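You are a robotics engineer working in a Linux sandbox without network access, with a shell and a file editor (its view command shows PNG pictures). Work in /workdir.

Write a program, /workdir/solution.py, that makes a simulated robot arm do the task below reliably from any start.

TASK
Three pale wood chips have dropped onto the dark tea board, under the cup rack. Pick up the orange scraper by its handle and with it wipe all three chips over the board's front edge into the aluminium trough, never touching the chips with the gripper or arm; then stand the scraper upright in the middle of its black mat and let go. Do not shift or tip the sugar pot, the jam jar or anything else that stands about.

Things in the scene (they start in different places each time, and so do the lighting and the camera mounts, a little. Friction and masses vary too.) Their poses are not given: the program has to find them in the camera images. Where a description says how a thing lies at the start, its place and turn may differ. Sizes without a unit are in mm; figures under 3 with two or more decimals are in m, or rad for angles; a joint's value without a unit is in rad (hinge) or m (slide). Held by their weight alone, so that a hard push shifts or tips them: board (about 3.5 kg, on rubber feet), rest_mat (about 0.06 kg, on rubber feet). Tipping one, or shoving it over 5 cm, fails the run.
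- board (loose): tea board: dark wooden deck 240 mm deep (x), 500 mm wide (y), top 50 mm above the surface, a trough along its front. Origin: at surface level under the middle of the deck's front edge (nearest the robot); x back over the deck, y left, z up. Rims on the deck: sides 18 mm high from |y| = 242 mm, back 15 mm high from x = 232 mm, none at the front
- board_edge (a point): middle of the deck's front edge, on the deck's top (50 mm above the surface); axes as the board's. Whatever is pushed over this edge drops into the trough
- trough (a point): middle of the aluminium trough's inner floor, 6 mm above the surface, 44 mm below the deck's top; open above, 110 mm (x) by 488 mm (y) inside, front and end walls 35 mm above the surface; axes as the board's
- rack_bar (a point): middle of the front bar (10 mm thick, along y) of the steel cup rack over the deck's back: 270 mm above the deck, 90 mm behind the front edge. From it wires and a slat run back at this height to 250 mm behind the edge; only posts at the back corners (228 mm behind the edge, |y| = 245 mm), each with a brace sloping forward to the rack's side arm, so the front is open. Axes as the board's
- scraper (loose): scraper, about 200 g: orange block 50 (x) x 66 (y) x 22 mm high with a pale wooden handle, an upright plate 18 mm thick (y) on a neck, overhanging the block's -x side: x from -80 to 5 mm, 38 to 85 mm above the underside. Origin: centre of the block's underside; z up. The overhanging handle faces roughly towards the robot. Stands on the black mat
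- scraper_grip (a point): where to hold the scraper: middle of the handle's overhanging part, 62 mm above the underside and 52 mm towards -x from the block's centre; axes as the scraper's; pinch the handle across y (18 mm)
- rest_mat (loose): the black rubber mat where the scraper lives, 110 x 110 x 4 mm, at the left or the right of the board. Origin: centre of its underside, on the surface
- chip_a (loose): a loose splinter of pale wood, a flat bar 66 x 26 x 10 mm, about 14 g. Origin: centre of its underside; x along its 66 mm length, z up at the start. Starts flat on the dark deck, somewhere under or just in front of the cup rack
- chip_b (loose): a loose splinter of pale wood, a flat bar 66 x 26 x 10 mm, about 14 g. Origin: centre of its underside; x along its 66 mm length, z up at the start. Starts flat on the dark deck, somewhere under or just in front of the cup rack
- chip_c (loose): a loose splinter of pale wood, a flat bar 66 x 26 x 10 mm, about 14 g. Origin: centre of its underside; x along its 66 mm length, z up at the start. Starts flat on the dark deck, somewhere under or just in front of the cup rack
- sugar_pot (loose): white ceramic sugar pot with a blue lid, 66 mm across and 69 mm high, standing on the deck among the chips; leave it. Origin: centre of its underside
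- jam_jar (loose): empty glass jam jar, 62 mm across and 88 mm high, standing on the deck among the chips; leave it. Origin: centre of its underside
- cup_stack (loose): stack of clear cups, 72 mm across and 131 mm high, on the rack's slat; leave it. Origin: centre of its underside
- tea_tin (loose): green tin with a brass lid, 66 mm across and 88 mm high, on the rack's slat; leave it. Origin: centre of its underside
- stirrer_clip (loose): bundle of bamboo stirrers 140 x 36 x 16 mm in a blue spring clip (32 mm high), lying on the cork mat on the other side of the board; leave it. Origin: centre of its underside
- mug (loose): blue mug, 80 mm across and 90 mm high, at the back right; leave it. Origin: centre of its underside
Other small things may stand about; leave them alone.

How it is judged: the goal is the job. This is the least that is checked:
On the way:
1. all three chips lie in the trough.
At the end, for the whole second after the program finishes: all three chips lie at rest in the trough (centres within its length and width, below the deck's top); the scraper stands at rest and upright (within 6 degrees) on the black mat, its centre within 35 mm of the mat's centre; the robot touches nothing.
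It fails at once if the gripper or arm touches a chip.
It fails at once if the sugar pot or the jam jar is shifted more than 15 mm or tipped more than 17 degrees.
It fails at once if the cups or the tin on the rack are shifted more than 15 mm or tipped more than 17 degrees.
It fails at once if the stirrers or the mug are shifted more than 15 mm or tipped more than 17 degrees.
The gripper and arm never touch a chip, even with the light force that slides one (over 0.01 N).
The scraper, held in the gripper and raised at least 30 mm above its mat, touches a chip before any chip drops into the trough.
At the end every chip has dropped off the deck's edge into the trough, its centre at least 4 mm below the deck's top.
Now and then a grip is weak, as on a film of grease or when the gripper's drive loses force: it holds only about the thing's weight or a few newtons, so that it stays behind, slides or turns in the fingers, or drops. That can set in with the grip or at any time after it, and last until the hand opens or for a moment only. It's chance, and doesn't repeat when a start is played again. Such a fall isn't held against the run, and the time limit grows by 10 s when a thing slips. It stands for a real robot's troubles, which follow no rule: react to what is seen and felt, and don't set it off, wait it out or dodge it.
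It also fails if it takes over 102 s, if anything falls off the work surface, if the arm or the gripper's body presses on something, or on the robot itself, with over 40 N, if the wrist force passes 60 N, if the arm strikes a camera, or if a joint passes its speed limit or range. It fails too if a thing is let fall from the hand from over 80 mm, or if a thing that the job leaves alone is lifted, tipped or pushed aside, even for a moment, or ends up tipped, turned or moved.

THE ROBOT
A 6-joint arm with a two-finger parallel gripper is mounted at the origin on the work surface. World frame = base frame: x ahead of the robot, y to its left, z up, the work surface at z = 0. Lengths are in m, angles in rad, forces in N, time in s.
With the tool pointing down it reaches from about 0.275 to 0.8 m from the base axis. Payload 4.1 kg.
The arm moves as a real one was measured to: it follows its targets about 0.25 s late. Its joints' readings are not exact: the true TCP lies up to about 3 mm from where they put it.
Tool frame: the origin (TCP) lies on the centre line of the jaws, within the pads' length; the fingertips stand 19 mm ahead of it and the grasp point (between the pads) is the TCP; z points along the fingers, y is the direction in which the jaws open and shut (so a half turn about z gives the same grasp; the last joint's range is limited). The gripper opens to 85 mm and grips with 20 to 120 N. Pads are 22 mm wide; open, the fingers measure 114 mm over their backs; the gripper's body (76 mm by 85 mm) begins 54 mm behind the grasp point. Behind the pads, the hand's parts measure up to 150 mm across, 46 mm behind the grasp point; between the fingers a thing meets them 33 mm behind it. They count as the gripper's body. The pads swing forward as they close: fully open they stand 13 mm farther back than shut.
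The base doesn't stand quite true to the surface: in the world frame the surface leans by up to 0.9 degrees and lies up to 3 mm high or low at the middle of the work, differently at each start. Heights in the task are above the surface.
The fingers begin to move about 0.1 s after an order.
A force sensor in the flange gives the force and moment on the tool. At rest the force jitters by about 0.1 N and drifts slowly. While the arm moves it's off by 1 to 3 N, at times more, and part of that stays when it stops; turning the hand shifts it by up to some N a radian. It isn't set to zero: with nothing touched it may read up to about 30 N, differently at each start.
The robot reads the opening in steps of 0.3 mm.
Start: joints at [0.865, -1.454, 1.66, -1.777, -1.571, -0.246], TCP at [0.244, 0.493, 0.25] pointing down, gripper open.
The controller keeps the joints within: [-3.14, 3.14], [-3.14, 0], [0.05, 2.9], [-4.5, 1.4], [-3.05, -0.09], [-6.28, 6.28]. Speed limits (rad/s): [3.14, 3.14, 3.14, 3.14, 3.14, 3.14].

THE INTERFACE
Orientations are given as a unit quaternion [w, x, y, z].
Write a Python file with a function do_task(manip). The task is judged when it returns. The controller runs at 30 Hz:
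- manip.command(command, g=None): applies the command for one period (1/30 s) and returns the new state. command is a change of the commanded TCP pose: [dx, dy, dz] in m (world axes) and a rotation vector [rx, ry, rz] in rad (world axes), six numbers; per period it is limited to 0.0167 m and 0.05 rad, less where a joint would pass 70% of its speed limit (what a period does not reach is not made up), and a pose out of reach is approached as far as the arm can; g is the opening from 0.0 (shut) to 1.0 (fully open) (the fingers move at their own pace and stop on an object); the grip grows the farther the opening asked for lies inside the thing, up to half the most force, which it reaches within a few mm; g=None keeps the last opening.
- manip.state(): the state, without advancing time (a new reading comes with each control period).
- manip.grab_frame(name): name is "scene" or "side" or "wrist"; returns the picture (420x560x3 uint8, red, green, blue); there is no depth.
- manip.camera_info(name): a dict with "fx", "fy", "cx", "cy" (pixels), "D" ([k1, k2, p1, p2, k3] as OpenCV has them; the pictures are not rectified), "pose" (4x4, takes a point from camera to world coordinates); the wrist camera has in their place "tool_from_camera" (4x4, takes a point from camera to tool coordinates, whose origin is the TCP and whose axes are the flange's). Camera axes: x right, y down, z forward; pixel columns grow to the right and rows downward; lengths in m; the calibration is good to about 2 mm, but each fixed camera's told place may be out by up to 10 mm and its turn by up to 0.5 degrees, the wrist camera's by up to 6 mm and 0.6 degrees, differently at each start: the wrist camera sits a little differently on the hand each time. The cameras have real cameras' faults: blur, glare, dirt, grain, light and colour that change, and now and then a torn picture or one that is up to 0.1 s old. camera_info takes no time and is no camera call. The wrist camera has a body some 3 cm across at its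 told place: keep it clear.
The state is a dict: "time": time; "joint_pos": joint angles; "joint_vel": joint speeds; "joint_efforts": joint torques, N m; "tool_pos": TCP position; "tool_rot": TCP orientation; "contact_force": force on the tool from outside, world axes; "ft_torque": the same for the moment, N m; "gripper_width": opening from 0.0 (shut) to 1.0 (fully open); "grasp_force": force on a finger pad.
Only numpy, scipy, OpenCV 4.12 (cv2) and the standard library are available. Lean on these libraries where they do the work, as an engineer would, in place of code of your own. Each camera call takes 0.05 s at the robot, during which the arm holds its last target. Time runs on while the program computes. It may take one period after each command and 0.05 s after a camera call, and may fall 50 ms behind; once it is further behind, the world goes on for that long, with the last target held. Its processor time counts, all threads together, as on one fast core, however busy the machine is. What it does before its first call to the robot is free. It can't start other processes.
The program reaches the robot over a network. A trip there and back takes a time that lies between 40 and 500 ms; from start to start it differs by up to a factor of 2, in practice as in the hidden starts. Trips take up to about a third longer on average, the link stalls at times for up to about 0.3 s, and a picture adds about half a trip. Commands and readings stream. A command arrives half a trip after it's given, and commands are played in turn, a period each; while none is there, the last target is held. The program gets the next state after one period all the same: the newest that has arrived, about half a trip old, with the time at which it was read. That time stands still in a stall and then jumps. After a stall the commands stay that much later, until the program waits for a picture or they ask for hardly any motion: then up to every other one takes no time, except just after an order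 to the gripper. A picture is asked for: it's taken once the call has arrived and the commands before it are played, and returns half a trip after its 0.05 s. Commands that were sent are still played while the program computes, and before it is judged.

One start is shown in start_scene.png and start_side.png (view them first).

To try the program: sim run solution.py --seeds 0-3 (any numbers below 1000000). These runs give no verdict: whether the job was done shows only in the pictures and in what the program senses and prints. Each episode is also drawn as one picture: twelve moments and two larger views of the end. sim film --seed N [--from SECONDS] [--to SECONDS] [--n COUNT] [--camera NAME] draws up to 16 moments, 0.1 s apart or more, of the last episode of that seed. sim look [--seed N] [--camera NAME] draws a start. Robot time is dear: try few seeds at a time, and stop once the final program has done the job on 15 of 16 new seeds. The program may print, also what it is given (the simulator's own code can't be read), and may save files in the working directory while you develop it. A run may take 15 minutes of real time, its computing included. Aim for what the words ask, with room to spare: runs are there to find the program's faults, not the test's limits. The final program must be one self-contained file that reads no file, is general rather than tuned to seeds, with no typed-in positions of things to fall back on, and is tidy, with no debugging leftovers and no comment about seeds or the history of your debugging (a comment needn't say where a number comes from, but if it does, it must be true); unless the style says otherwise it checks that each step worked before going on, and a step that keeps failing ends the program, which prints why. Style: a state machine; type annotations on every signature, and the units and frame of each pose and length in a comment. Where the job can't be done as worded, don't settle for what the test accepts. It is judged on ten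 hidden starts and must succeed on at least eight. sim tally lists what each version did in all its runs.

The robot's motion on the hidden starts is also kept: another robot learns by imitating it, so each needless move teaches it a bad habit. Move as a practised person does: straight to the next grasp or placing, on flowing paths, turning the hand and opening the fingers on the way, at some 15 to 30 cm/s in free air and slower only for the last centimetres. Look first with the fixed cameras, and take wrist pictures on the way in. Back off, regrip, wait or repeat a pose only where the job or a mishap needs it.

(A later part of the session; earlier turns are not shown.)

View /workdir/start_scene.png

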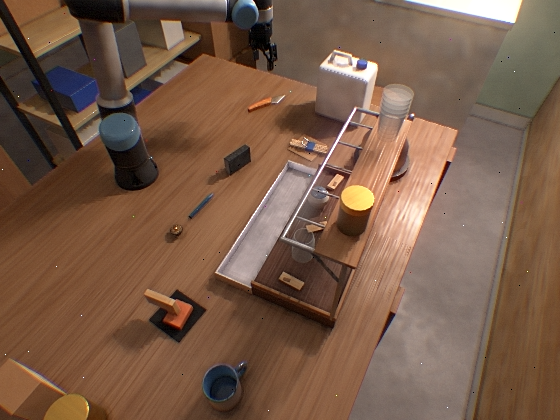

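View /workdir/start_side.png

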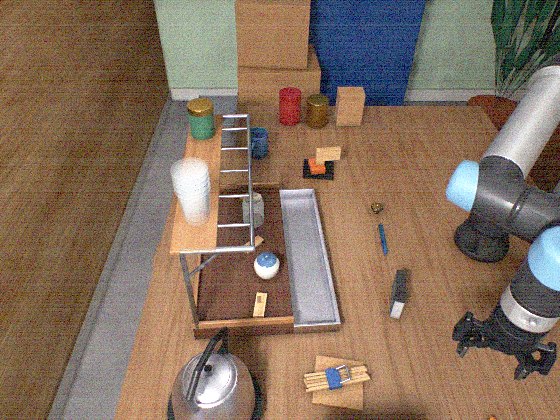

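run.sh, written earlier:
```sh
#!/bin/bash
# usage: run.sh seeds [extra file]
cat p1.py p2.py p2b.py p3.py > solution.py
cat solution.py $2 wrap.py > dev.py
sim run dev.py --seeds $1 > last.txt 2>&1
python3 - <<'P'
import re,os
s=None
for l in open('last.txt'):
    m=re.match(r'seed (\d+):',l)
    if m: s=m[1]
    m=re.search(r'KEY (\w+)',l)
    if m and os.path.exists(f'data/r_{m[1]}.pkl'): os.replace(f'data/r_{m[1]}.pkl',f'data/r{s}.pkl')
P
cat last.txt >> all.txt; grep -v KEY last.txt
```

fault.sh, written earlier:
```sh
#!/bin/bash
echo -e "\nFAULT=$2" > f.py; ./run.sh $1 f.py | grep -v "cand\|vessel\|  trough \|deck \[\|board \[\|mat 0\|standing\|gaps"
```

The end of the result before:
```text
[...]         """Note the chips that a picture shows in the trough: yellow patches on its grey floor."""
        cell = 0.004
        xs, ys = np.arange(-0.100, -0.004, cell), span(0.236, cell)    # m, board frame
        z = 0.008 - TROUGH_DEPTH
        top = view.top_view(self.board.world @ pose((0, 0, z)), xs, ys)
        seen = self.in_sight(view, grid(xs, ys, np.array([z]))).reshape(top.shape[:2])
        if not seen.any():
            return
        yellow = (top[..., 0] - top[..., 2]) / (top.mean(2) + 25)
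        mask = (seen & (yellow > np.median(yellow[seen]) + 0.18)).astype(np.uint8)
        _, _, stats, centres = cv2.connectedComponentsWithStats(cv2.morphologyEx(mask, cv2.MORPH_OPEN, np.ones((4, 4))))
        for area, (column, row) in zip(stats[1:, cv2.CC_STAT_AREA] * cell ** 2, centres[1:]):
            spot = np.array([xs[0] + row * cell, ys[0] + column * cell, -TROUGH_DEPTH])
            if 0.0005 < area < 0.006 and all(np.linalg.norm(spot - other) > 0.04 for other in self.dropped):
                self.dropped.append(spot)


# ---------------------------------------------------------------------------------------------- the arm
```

```bash
cd /workdir && cat run.sh fault.sh && wc -l solution.py && sed -n 1,500p solution.py
```

```bash
cd /workdir && sed -n 500,1000p solution.py
```

```bash
cd /workdir && sed -n 1000,1470p solution.py
```

```text
#!/bin/bash
# usage: run.sh seeds [extra file]
cat p1.py p2.py p2b.py p3.py > solution.py
cat solution.py $2 wrap.py > dev.py
sim run dev.py --seeds $1 > last.txt 2>&1
python3 - <<'P'
import re,os
s=None
for l in open('last.txt'):
    m=re.match(r'seed (\d+):',l)
    if m: s=m[1]
    m=re.search(r'KEY (\w+)',l)
    if m and os.path.exists(f'data/r_{m[1]}.pkl'): os.replace(f'data/r_{m[1]}.pkl',f'data/r{s}.pkl')
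P
cat last.txt >> all.txt; grep -v KEY last.txt
#!/bin/bash
echo -e "\nFAULT=$2" > f.py; ./run.sh $1 f.py | grep -v "cand\|vessel\|  trough \|deck \[\|board \[\|mat 0\|standing\|gaps\|fits\|SURVEY\|REACH\|drawn\|printed\|1 run"
1460 solution.py
"""Wipe three wood chips off a tea board into its trough with a scraper, then put the scraper back.

The program is a state machine (class Job). It sees by fitting outline models of the known parts to the
pictures of all three cameras at once; the cameras' mounting errors are unknowns of the same fit.

Units: m, rad, s, N, and px for places in a picture. A pose is a 4x4 matrix; `a_from_b` takes points from
frame b to frame a. Frames: world (robot base), surface (the world, leaned and lifted onto the work
surface), board, mat, scraper, chip and tool, all as the task describes them, except that the board frame
here has its origin on the deck's top, in the middle of the front edge.
"""
from __future__ import annotations

import itertools
from dataclasses import dataclass
from enum import Enum
from typing import Any, Callable, Iterable, Sequence

import cv2
import numpy as np
from scipy.spatial.transform import Rotation

Array = np.ndarray
cv2.setNumThreads(1)


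class Failure(Exception):
    """A step did not work and trying again will not help."""


# ---------------------------------------------------------------------------------------------- geometry

def pose(xyz: Sequence[float] = (0, 0, 0), rotvec: Sequence[float] = (0, 0, 0)) -> Array:
    """Pose from a translation (m) and a rotation vector (rad), both in the parent frame."""
    out = np.eye(4)
    out[:3, :3] = cv2.Rodrigues(np.array(rotvec, float))[0]
    out[:3, 3] = xyz
    return out


def level(x: float, y: float, z: float, yaw: float) -> Array:
    """Upright pose at x, y, z (m), turned by yaw (rad), in the parent frame."""
    return pose((x, y, z), (0, 0, yaw))


def inv(a_from_b: Array) -> Array:
    """b_from_a."""
    return np.linalg.inv(a_from_b)


def apply(a_from_b: Array, points: Array) -> Array:
    """Points (m) of frame b in frame a."""
    return points @ a_from_b[:3, :3].T + a_from_b[:3, 3]


def yaw_of(a_from_b: Array) -> float:
    """Heading (rad) of b's x axis in frame a."""
    return float(np.arctan2(a_from_b[1, 0], a_from_b[0, 0]))


def rotvec_of(matrix: Array) -> Array:
    """Rotation vector (rad) of a pose or rotation matrix."""
    return Rotation.from_matrix(matrix[:3, :3]).as_rotvec()


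def box(x0: float, x1: float, y0: float, y1: float, z0: float, z1: float) -> Array:
    """Low and high corner (m) of an axis-parallel box given in mm."""
    return np.array([[x0, y0, z0], [x1, y1, z1]], float) / 1000


def grid(*axes: Array) -> Array:
    """All combinations of the axes' values, one per row."""
    return np.stack(np.meshgrid(*axes, indexing="ij"), -1).reshape(-1, len(axes))


def span(half: float, step: float) -> Array:
    """Values from -half to half, `step` apart and including zero."""
    count = int(round(half / step))
    return np.arange(-count, count + 1) * step


# ------------------------------------------------------------------------------------------ part models

def line_samples(start: Array, end: Array, face: Array, other_face: Array, step: float) -> Array:
    """Samples along an edge, `step` m apart: rows of point (m), tangent, and the normals of its two faces."""
    length = np.linalg.norm(end - start)
    count = int(round(length / step))
    points = start + ((np.arange(count) + 0.5) / max(count, 1))[:, None] * (end - start)
    return np.stack(np.broadcast_arrays(points, (end - start) / length, face, other_face), 1)


def box_samples(corners: Array, step: float) -> Iterable[Array]:
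    """Samples of a box's twelve edges, as line_samples gives them; a level face comes second."""
    axes = np.eye(3)
    for (along, a, b), i, j in itertools.product(((0, 1, 2), (1, 0, 2), (2, 0, 1)), (0, 1), (0, 1)):
        start = corners[0, along] * axes[along] + corners[i, a] * axes[a] + corners[j, b] * axes[b]
        end = start + (corners[1, along] - corners[0, along]) * axes[along]
        yield line_samples(start, end, (2 * i - 1) * axes[a], (2 * j - 1) * axes[b], step)


def line(start: Sequence[float], end: Sequence[float], outward: Sequence[float]) -> Array:
    """Straight piece of outline; its ends are given in mm."""
    return np.array([np.divide(start, 1000), np.divide(end, 1000), outward])


@dataclass
class Shape:
    """What a part looks like, in its own frame (m)."""
    boxes: Sequence[Array] = ()            # outlined, and hiding what lies behind them
    screens: Sequence[Array] = ()          # boxes that only hide
    lines: Sequence[Array] = ()            # outline pieces that show from all sides
    profile: Array | None = None           # solid of revolution, rows: radius, height
    tint: Sequence[float] | None = None    # RGB weights that are higher inside; None: any change of colour
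    step: float = 0.006                    # m between outline samples
    creased: bool = False                  # whether the top face stands out from the sides

    def __post_init__(self) -> None:
        pieces = [line_samples(start, end, outward, np.zeros(3), self.step) for start, end, outward in self.lines]
        pieces += [piece for corners in self.boxes for piece in box_samples(corners, self.step)]
        self.samples = np.concatenate(pieces) if pieces else np.empty((0, 4, 3))

    def outline(self, eye: Array, creases: bool) -> tuple[Array, Array, Array]:
        """Points (m), tangents and outward directions of the edges seen from `eye` (m)."""
        if self.profile is not None:
            return round_outline(self.profile, eye)
        points, tangents, face, other_face = self.samples.transpose(1, 0, 2)
        first, second = (np.sum((eye - points) * normal, 1) > 0 for normal in (face, other_face))
        crease = first & second & (other_face[:, 2] > 0) & (creases and self.creased)
        keep = np.flatnonzero((first != second) | crease | ~other_face.any(1))
        keep = keep[~hidden(points[keep], eye, [*self.boxes, *self.screens])]
        return points[keep], tangents[keep], (face + np.where(crease[:, None], -other_face, other_face))[keep]


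DECK_HEIGHT = 0.050        # m above the surface
DECK_HALF_WIDTH = 0.242    # m, board frame, to the side rims
TROUGH_DEPTH = 0.044       # m from the deck's top down to the trough's floor
TROUGH_LENGTH = 0.110      # m along the board's x
MAT_HEIGHT = 0.004         # m above the surface

BOARD = Shape(
    screens=[box(0, 240, -250, 250, -50, 0), box(0, 240, 242, 250, 0, 18), box(0, 240, -250, -242, 0, 18),
             box(155, 255, -255, 255, 268, 282), box(85, 95, -250, 250, 265, 275),
             box(85, 250, 238, 252, 263, 277), box(85, 250, -252, -238, 263, 277)],
    lines=[line((-115.5, -250, -15), (-115.5, 250, -15), (-1, 0, 0)),
           line((-115.5, 250, -15), (-5, 250, -15), (0, 1, 0)),
           line((-115.5, -250, -15), (-5, -250, -15), (0, -1, 0)),
           line((-0.5, -235, -44), (-0.5, 235, -44), (1, 0, 0))],
    tint=(-0.6, 0.0, 1.0), step=0.010)
DECK_EDGE = Shape(lines=[line((0, -235, 0.5), (0, 235, 0.5), (1, 0, 0))], tint=BOARD.tint, step=0.010)
MAT = Shape(boxes=[box(-55, 55, -55, 55, 0, 4)], tint=(-0.5, -0.4, -0.1), step=0.008)
# The block's rounded edges make it look a little smaller than it is.
BLOCK = box(-24.6, 24.6, -32.5, 32.5, 0, 22)
NECK, HANDLE = box(-25, 5, -9, 9, 22, 38), box(-80, 5, -9, 9, 38, 85)
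SCRAPER = Shape(boxes=[BLOCK, NECK, HANDLE], step=0.005, creased=True)
ORANGE = Shape(boxes=[BLOCK], screens=[NECK, HANDLE], tint=(1.0, -1.2, 0.0), step=0.004)
CHIP = Shape(boxes=[box(-33, 33, -13, 13, 0, 10)], tint=(0.4, 0.5, 0.1), creased=True)
CHIP_TOP = Shape(boxes=[box(-33, 33, -13, 13, 9.9, 10)], tint=CHIP.tint)
PALE_WOOD = np.float32([0.1, 1.0, -0.5])    # RGB weights that set a chip off from the deck, glare and grey metal
POT = Shape(profile=np.array([[22, 0], [31, 12], [33, 28], [27, 50], [20, 56]]) / 1000,
            screens=[box(-33, 33, -33, 33, 8, 52), box(-22, 22, -22, 22, 0, 69)],
            tint=(-0.2, 0.3, 0.8))
JAR = Shape(profile=np.array([[30, 0], [31, 35], [31, 70], [27.5, 78], [27.5, 88]]) / 1000, tint=(-0.3, 0.6, 0.7))
SCRAPER_POINTS = SCRAPER.samples[:, 0]    # m, scraper frame
# What the hand and the scraper must keep out of, board frame: deck, rims, trough walls, floor, rack, braces.
FIXTURES = np.array([
    box(0, 240, -250, 250, -50, 0), box(0, 240, 242, 250, 0, 18), box(0, 240, -250, -242, 0, 18),
    box(232, 240, -250, 250, 0, 15), box(-116, -110, -250, 250, -50, -15), box(-116, 0, 244, 250, -50, -15),
    box(-116, 0, -250, -244, -50, -15), box(-116, 0, -250, 250, -50, -44), box(-900, 900, -900, 900, -90, -50),
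    box(85, 250, -250, 250, 265, 420), box(140, 235, 240, 250, 150, 270), box(140, 235, -250, -240, 150, 270)])
# Tips of the open finger pads, tool frame.
PADS = Shape(lines=[piece for side in (-1, 1) for piece in (
    line((11, 43.5 * side, 6), (11, 49.5 * side, 6), (0, 0, 1)),
    line((9, 42.5 * side, 6), (-8, 42.5 * side, 6), (0, -side, 0)),
    line((-11, 42.5 * side, 2), (-11, 42.5 * side, -22), (0, -side, 0)),
    line((11, 50 * side, 5), (11, 50 * side, -4), (0, side, 0)))], step=0.001)


def hand_boxes(opening: float) -> list[Array]:
    """Boxes (m, tool frame) round the parts of the gripper, its pads `opening` m apart."""
    half = opening * 500
    tip = 19 - 13 * (opening / 0.085) ** 2
    fingers = [box(-13, 13, half - 1, half + 20, -45, tip + 1), box(-21, 21, half - 8, half + 34, -70, tip - 42)]
    mirrored = [np.sort(part * [1, -1, 1], axis=0) for part in fingers]
    return fingers + mirrored + [box(-38, 38, -70, 70, -110, -62)]


def hand_points(opening: float) -> Array:
    """Points (m, tool frame) that span the gripper, the wrist behind it and the wrist camera."""
    boxes = hand_boxes(opening) + [box(-42, 42, -42, 42, -310, -110), box(61, 91, -30, 1, -139, -109)]
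    return np.concatenate([piece[:, 0] for corners in boxes for piece in box_samples(corners, 0.015)]
                          + [grid(*corners.T) for corners in boxes])


def box_gap(points: Array, boxes: Array) -> float:
    """Least distance (m) from the points to the boxes; zero if one is inside."""
    outside = np.maximum(boxes[:, :1] - points, points - boxes[:, 1:]).clip(0)
    return float(np.sqrt((outside ** 2).sum(-1).min()))


def cylinder_gap(points: Array, foot: Array, radius: float, height: float) -> float:
    """Least distance (m) from the points to an upright cylinder standing at `foot`."""
    offset = points - foot
    return float(np.hypot((np.hypot(*offset[:, :2].T) - radius).clip(0), (offset[:, 2] - height).clip(0)).min())


def ground(points: Array) -> Array:
    """Height (m, board frame) of the board or the surface under each point."""
    low = FIXTURES[FIXTURES[:, 1, 2] < 0.1]
    over = ((points[:, :2] >= low[:, :1, :2]) & (points[:, :2] <= low[:, 1:, :2])).all(-1)
    return np.where(over, low[:, 1:, 2], -DECK_HEIGHT).max(0)


def round_outline(profile: Array, eye: Array) -> tuple[Array, Array, Array]:
    """Silhouette of a solid of revolution seen from `eye` (m, its frame), as Shape.outline gives it."""
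    heights = np.linspace(0, profile[-1, 1], 12)
    radii = np.interp(heights, profile[:, 1], profile[:, 0])
    angles = np.linspace(0, 2 * np.pi, 40, endpoint=False)
    rings = np.stack([np.outer(radii, np.cos(angles)), np.outer(radii, np.sin(angles)),
                      np.outer(heights, np.ones_like(angles))], -1).reshape(-1, 3)
    centre = rings.mean(0)
    gaze = (centre - eye) / np.linalg.norm(centre - eye)
    across = np.cross(gaze, (0.01, 0.0, 1.0))
    rays = rings - eye
    flat = rays @ np.column_stack([across, np.cross(gaze, across)]) / (rays @ gaze)[:, None]
    hull = rings[cv2.convexHull(flat.astype(np.float32), returnPoints=False).ravel()]
    hull = np.vstack([hull, hull[:1]])
    arc = np.r_[0, np.cumsum(np.linalg.norm(np.diff(hull, axis=0), axis=1))]
    points = np.column_stack([np.interp(np.linspace(0, arc[-1], 48, endpoint=False), arc, c) for c in hull.T])
    return points, np.roll(points, -1, 0) - np.roll(points, 1, 0), points - centre


def hidden(points: Array, eye: Array, boxes: Sequence[Array]) -> Array:
    """Which points (m) a box hides from `eye`; all in the boxes' frame."""
    if not len(boxes):
        return np.zeros(len(points), bool)
    corners = np.array(boxes) + [[2e-4], [-2e-4]]
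    low, high = (corners - eye).transpose(1, 2, 0)[..., None] / (points - eye + 1e-12).T[:, None]
    enter, leave = np.minimum(low, high).max(0), np.maximum(low, high).min(0)
    return ((enter < leave) & (enter < 1) & (leave > 0)).any(0)


# ---------------------------------------------------------------------------------------- the model fit

EDGE_NOISE = 1.5    # px, spread of one edge sample


class Link:
    """A pose in its parent's frame (the world if there is none) with an uncertain correction."""

    def __init__(self, parent: Link | None, guess: Array, sigma: Sequence[float],
                 shape: Shape | None = None) -> None:
        self.parent, self.guess, self.shape = parent, guess, shape
        self.sigma = np.array(sigma, float)    # prior spread of the correction; 0 holds that part fixed
        self.correction = np.zeros(6)          # m and rad, in the guessed frame

    @property
    def local(self) -> Array:
        """parent_from_link."""
        return self.guess @ pose(self.correction[:3], self.correction[3:])

    @property
    def world(self) -> Array:
        """world_from_link."""
        return self.parent.world @ self.local if self.parent else self.local

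    def chain(self) -> list[Link]:
        return (self.parent.chain() if self.parent else []) + [self]

    def attached(self, shape: Shape) -> Link:
        """Another shape, rigidly in the same frame."""
        return Link(self, np.eye(4), np.zeros(6), shape)


def planar(place: float, turn: float) -> tuple[float, ...]:
    """Spread (m, rad) of a thing that stands on a plane."""
    return place, place, 0, 0, 0, turn


def spatial(place: float, turn: float) -> tuple[float, ...]:
    """Spread (m, rad) of a free pose."""
    return (place,) * 3 + (turn,) * 3


class View:
    """One picture and the camera that took it."""

    def __init__(self, image: Array, info: dict[str, Any], carrier: Link, mount: Link | None = None,
                 hand: Sequence[Array] = ()) -> None:
        self.image = cv2.GaussianBlur(image.astype(np.float32), (0, 0), 0.8)
        self.focal = np.float32([info["fx"], info["fy"]])     # px
        self.centre = np.float32([info["cx"], info["cy"]])    # px
        self.distortion = np.float32(info["D"])
        self.carrier = carrier    # a fixed camera, or the tool when this picture was taken
        self.mount = mount        # the wrist camera in the tool frame
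        self.hand = hand          # boxes (m, tool frame) that hide part of the picture
        self.matches: dict[Link, Match] = {}

    @property
    def camera(self) -> Array:
        """world_from_camera."""
        return self.carrier.world @ self.mount.local if self.mount else self.carrier.world

    def project(self, points: Array) -> Array:
        """Pixels of points (m, camera frame)."""
        flat = points[..., :2] / np.maximum(points[..., 2:], 1e-3)
        if self.distortion.any():
            k1, k2, p1, p2, k3 = self.distortion
            x, y = flat[..., 0], flat[..., 1]
            r2 = np.minimum(x * x + y * y, 1.5)
            gain = 1 + r2 * (k1 + r2 * (k2 + r2 * k3))
            flat = np.stack([x * gain + 2 * p1 * x * y + p2 * (r2 + 2 * x * x),
                             y * gain + 2 * p2 * x * y + p1 * (r2 + 2 * y * y)], -1)
        return flat * self.focal + self.centre

    def inside(self, pixels: Array, margin: float = 3.0) -> Array:
        height, width = self.image.shape[:2]
        u, v = pixels[..., 0], pixels[..., 1]
        return (u > margin) & (v > margin) & (u < width - 1 - margin) & (v < height - 1 - margin)

    def colours(self, pixels: Array) -> Array:
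        """RGB values at a 2-D array of pixels."""
        return cv2.remap(self.image, np.ascontiguousarray(pixels, np.float32), None, cv2.INTER_LINEAR,
                         borderMode=cv2.BORDER_REPLICATE)

    def contrast(self, inner: Array, outer: Array, tint: Sequence[float] | None) -> Array:
        """How much the inner pixels stand out from the outer ones, as a share of their brightness."""
        a, b = self.colours(inner), self.colours(outer)
        light = (a + b) @ np.full(3, 1 / 6, np.float32) + 25
        if tint is None:
            return np.sqrt((a - b) ** 2 @ np.full(3, 1 / 3, np.float32)) / light
        return (a - b) @ np.array(tint, np.float32) / light

    def covered(self, points: Array, others: Iterable[Link]) -> Array:
        """Which points (m, world) the hand or one of the other parts hides."""
        eye = self.camera[:3, 3]
        out = np.zeros(len(points), bool)
        blockers = [(link, [*link.shape.boxes, *link.shape.screens]) for link in others]
        for link, boxes in [(self.carrier, self.hand), *blockers]:
            if len(boxes):
                link_from_world = inv(link.world)
                out |= hidden(apply(link_from_world, points), apply(link_from_world, eye), boxes)
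        return out

    def outline(self, shape: Shape, world_from_part: Array, others: Iterable[Link],
                creases: bool = False) -> tuple[Array, Array, Array]:
        """A part's outline: points (m, its frame), outward normals in the picture, and which are in sight."""
        camera_from_part = inv(self.camera) @ world_from_part
        points, tangents, outwards = shape.outline(inv(camera_from_part)[:3, 3], creases)
        pixels, along, outward = self.project(apply(camera_from_part, np.stack(
            [points, points + 1e-4 * tangents, points + 1e-4 * outwards])))
        normals = (along - pixels)[:, ::-1] * (1, -1)
        normals *= (np.sign(np.sum(normals * (outward - pixels), 1)) / (np.hypot(*normals.T) + 1e-12))[:, None]
        seen = self.inside(pixels)
        if shape is not PADS:
            seen &= ~self.covered(apply(world_from_part, points), others)
        return points, normals, seen

    def top_view(self, world_from_plane: Array, xs: Array, ys: Array) -> Array:
        """The picture laid onto a plane: rows follow xs, columns ys (m, the plane's frame)."""
        points = grid(xs, ys, np.zeros(1)).reshape(len(xs), len(ys), 3)
        return self.colours(self.project(apply(inv(self.camera) @ world_from_plane, points)))


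@dataclass
class Match:
    """Edges of one part found in one picture."""
    points: Array      # m, the part's frame
    normals: Array     # unit vectors in the picture
    pixels: Array      # px, where each point's edge was found
    weights: Array     # 0 to 1
    hits: Array        # 0 to 1: whether the edge was where it was expected

    @property
    def support(self) -> float:
        """Share of the outline in sight that lies on an edge."""
        return float(self.hits.mean())

    @property
    def weaker_support(self) -> float:
        """The same for the upright or the level edges, whichever fit worse: a part slid along its length shows here."""
        upright = np.abs(self.normals[:, 0]) > np.abs(self.normals[:, 1])
        return min(float(self.hits[group].sum() / (group.sum() + 1)) for group in (upright, ~upright))


def match_edges(view: View, part: Link, others: Sequence[Link], radius: float, shift: Array = np.eye(4)) -> None:
    """Look for the part's edges within `radius` px of where its pose, moved by `shift` (world), puts them."""
    world_from_part = shift @ part.world
    others = [link for link in others if link is not part]
    points, normals, seen = view.outline(part.shape, world_from_part, others, creases=view.mount is not None)
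    view.matches.pop(part, None)
    if seen.sum() < 6:
        return
    points, normals = points[seen], normals[seen]
    pixels = view.project(apply(inv(view.camera) @ world_from_part, points))
    offsets = span(radius, 0.5)
    probes = pixels[:, None] + offsets[:, None] * normals[:, None]
    strength = view.contrast(probes - normals[:, None], probes + normals[:, None], part.shape.tint)
    peak = np.zeros_like(strength, bool)
    peak[:, 1:-1] = (strength[:, 1:-1] >= strength[:, :-2]) & (strength[:, 1:-1] > strength[:, 2:])
    best = np.argmax(peak * strength * np.exp(-(offsets / radius) ** 2), 1).clip(1, len(offsets) - 2)
    rows = np.arange(len(points))
    before, top, after = (strength[rows, best + k] for k in (-1, 0, 1))
    found = offsets[best] + np.clip(0.25 * (after - before) / (2 * top - before - after + 1e-9), -0.25, 0.25)
    weights = peak[rows, best] * np.clip((top - 0.02) / 0.08, 0, 1)
    view.matches[part] = Match(points, normals, pixels + found[:, None] * normals, weights,
                               weights * (np.abs(found) < 1.5))


def adjust(views: Sequence[View], tolerance: float, free: Sequence[Link] | None = None) -> None:
    """One robust Gauss-Newton step on all matches; misses beyond `tolerance` px count for little."""
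    terms = [(view, part, match) for view in views for part, match in view.matches.items()
             if free is None or part in free]
    links = {link: None for view, part, _ in terms for link in (*part.chain(), view.carrier, view.mount) if link}
    worlds = {link: link.world for link in links}
    slots = {link: 6 * k for k, link in enumerate(link for link in free or links if link.sigma.any())}
    if not slots:
        return
    prior = 1 / np.maximum(np.concatenate([link.sigma for link in slots]), 1e-7) ** 2
    normal = np.diag(prior)
    gradient = -prior * np.concatenate([link.correction for link in slots])
    for view, part, match in terms:
        camera = worlds[view.carrier] @ worlds[view.mount] if view.mount else worlds[view.carrier]
        points = apply(worlds[part], match.points)
        local = apply(inv(camera), points)
        miss = np.sum((match.pixels - view.project(local)) * match.normals, 1)
        slope = match.normals * view.focal / local[:, 2:]
        slope = np.column_stack([slope, -np.sum(slope * local[:, :2], 1) / local[:, 2]]) @ camera[:3, :3].T
        movers = [(link, worlds[link], 1) for link in part.chain()]
        movers += [(view.carrier, worlds[view.carrier], -1), (view.mount, camera, -1)]
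        jacobian = np.zeros((len(points), len(prior)))
        for link, frame, sign in movers:
            if link in slots:
                axes = frame[:3, :3] @ pose(rotvec=-link.correction[3:])[:3, :3]
                twist = np.hstack([slope @ axes, np.cross(points - frame[:3, 3], slope) @ axes])
                jacobian[:, slots[link]:slots[link] + 6] += sign * twist
        weights = match.weights / (1 + (miss / tolerance) ** 2) ** 2 / EDGE_NOISE ** 2
        used = np.flatnonzero(jacobian.any(0))
        normal[np.ix_(used, used)] += jacobian[:, used].T @ (weights[:, None] * jacobian[:, used])
        gradient += jacobian.T @ (weights * miss)
    change = np.linalg.solve(normal, gradient)
    for link, slot in slots.items():
        link.correction += change[slot:slot + 6]


def scan(shapes: Sequence[Shape], views: Sequence[View], parent: Link, guesses: Sequence[Array], shifts: Array,
         others: Sequence[Link], width: float = 1.5) -> tuple[float, Array]:
    """Try each guess (parent_from_part) at each shift (m, parent frame): the best score (0 to 1) and pose.

    The score is the mean contrast across the shapes' outlines, `width` px to either side.
    """
    world_from_parent = parent.world
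    best = -1.0, guesses[0]
    for guess in guesses:
        total, count = np.zeros(len(shifts)), 1.0
        for view, shape in itertools.product(views, shapes):
            points, normals, seen = view.outline(shape, world_from_parent @ guess, others)
            trust = 1.0 if view.mount else 0.4
            count += trust * (seen.sum() + 0.15 * (~seen).sum())
            if seen.any():
                camera_from_parent = inv(view.camera) @ world_from_parent
                spots = apply(camera_from_parent @ guess, points[seen]).astype(np.float32)
                pixels = view.project(spots + (shifts @ camera_from_parent[:3, :3].T).astype(np.float32)[:, None])
                offset = (width * normals[seen]).astype(np.float32)
                contrast = view.contrast(pixels - offset, pixels + offset, shape.tint)
                total += trust * np.tanh(contrast / 0.2).sum(1)
        k = int(np.argmax(total))
        if total[k] / count > best[0]:
            best = float(total[k] / count), pose(shifts[k]) @ guess
    return best


def flat_shifts(half_x: float, half_y: float, step: float) -> Array:
    """Grid of level shifts (m)."""
    return grid(span(half_x, step), span(half_y, step), np.zeros(1))


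def ring_kernel(inner: Sequence[float], outer: Sequence[float], yaw: float, cell: float) -> Array:
    """Averaging kernel over the area between two rectangles (half sizes in m), `cell` m per element."""
    axis = span(np.hypot(*outer), cell)
    points = np.abs(apply(level(0, 0, 0, -yaw), grid(axis, axis, np.zeros(1)))[:, :2])
    mask = (points <= outer).all(1) & ~(points < inner).all(1)
    return (mask / mask.sum()).reshape(len(axis), len(axis)).astype(np.float32)


def peak_of(score: Array, xs: Array, ys: Array) -> tuple[float, float, float]:
    """Highest score of a top view and its x, y (m)."""
    row, column = np.unravel_index(np.argmax(score), score.shape)
    return float(score[row, column]), float(xs[row]), float(ys[column])


# -------------------------------------------------------------------------------------------- the scene

class Scene:
    """Where everything is, as far as the pictures so far tell."""

    def __init__(self, wrist_info: dict[str, Any]) -> None:
        # The surface's origin only centres the searches and the lean on the arm's working range.
        self.surface = Link(None, pose((0.55, 0, 0)), (0, 0, 0.002, 0.008, 0.008, 0))
        self.mount = Link(None, np.array(wrist_info["tool_from_camera"]), spatial(0.004, 0.005))
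        self.views: list[View] = []
        self.board: Link | None = None
```

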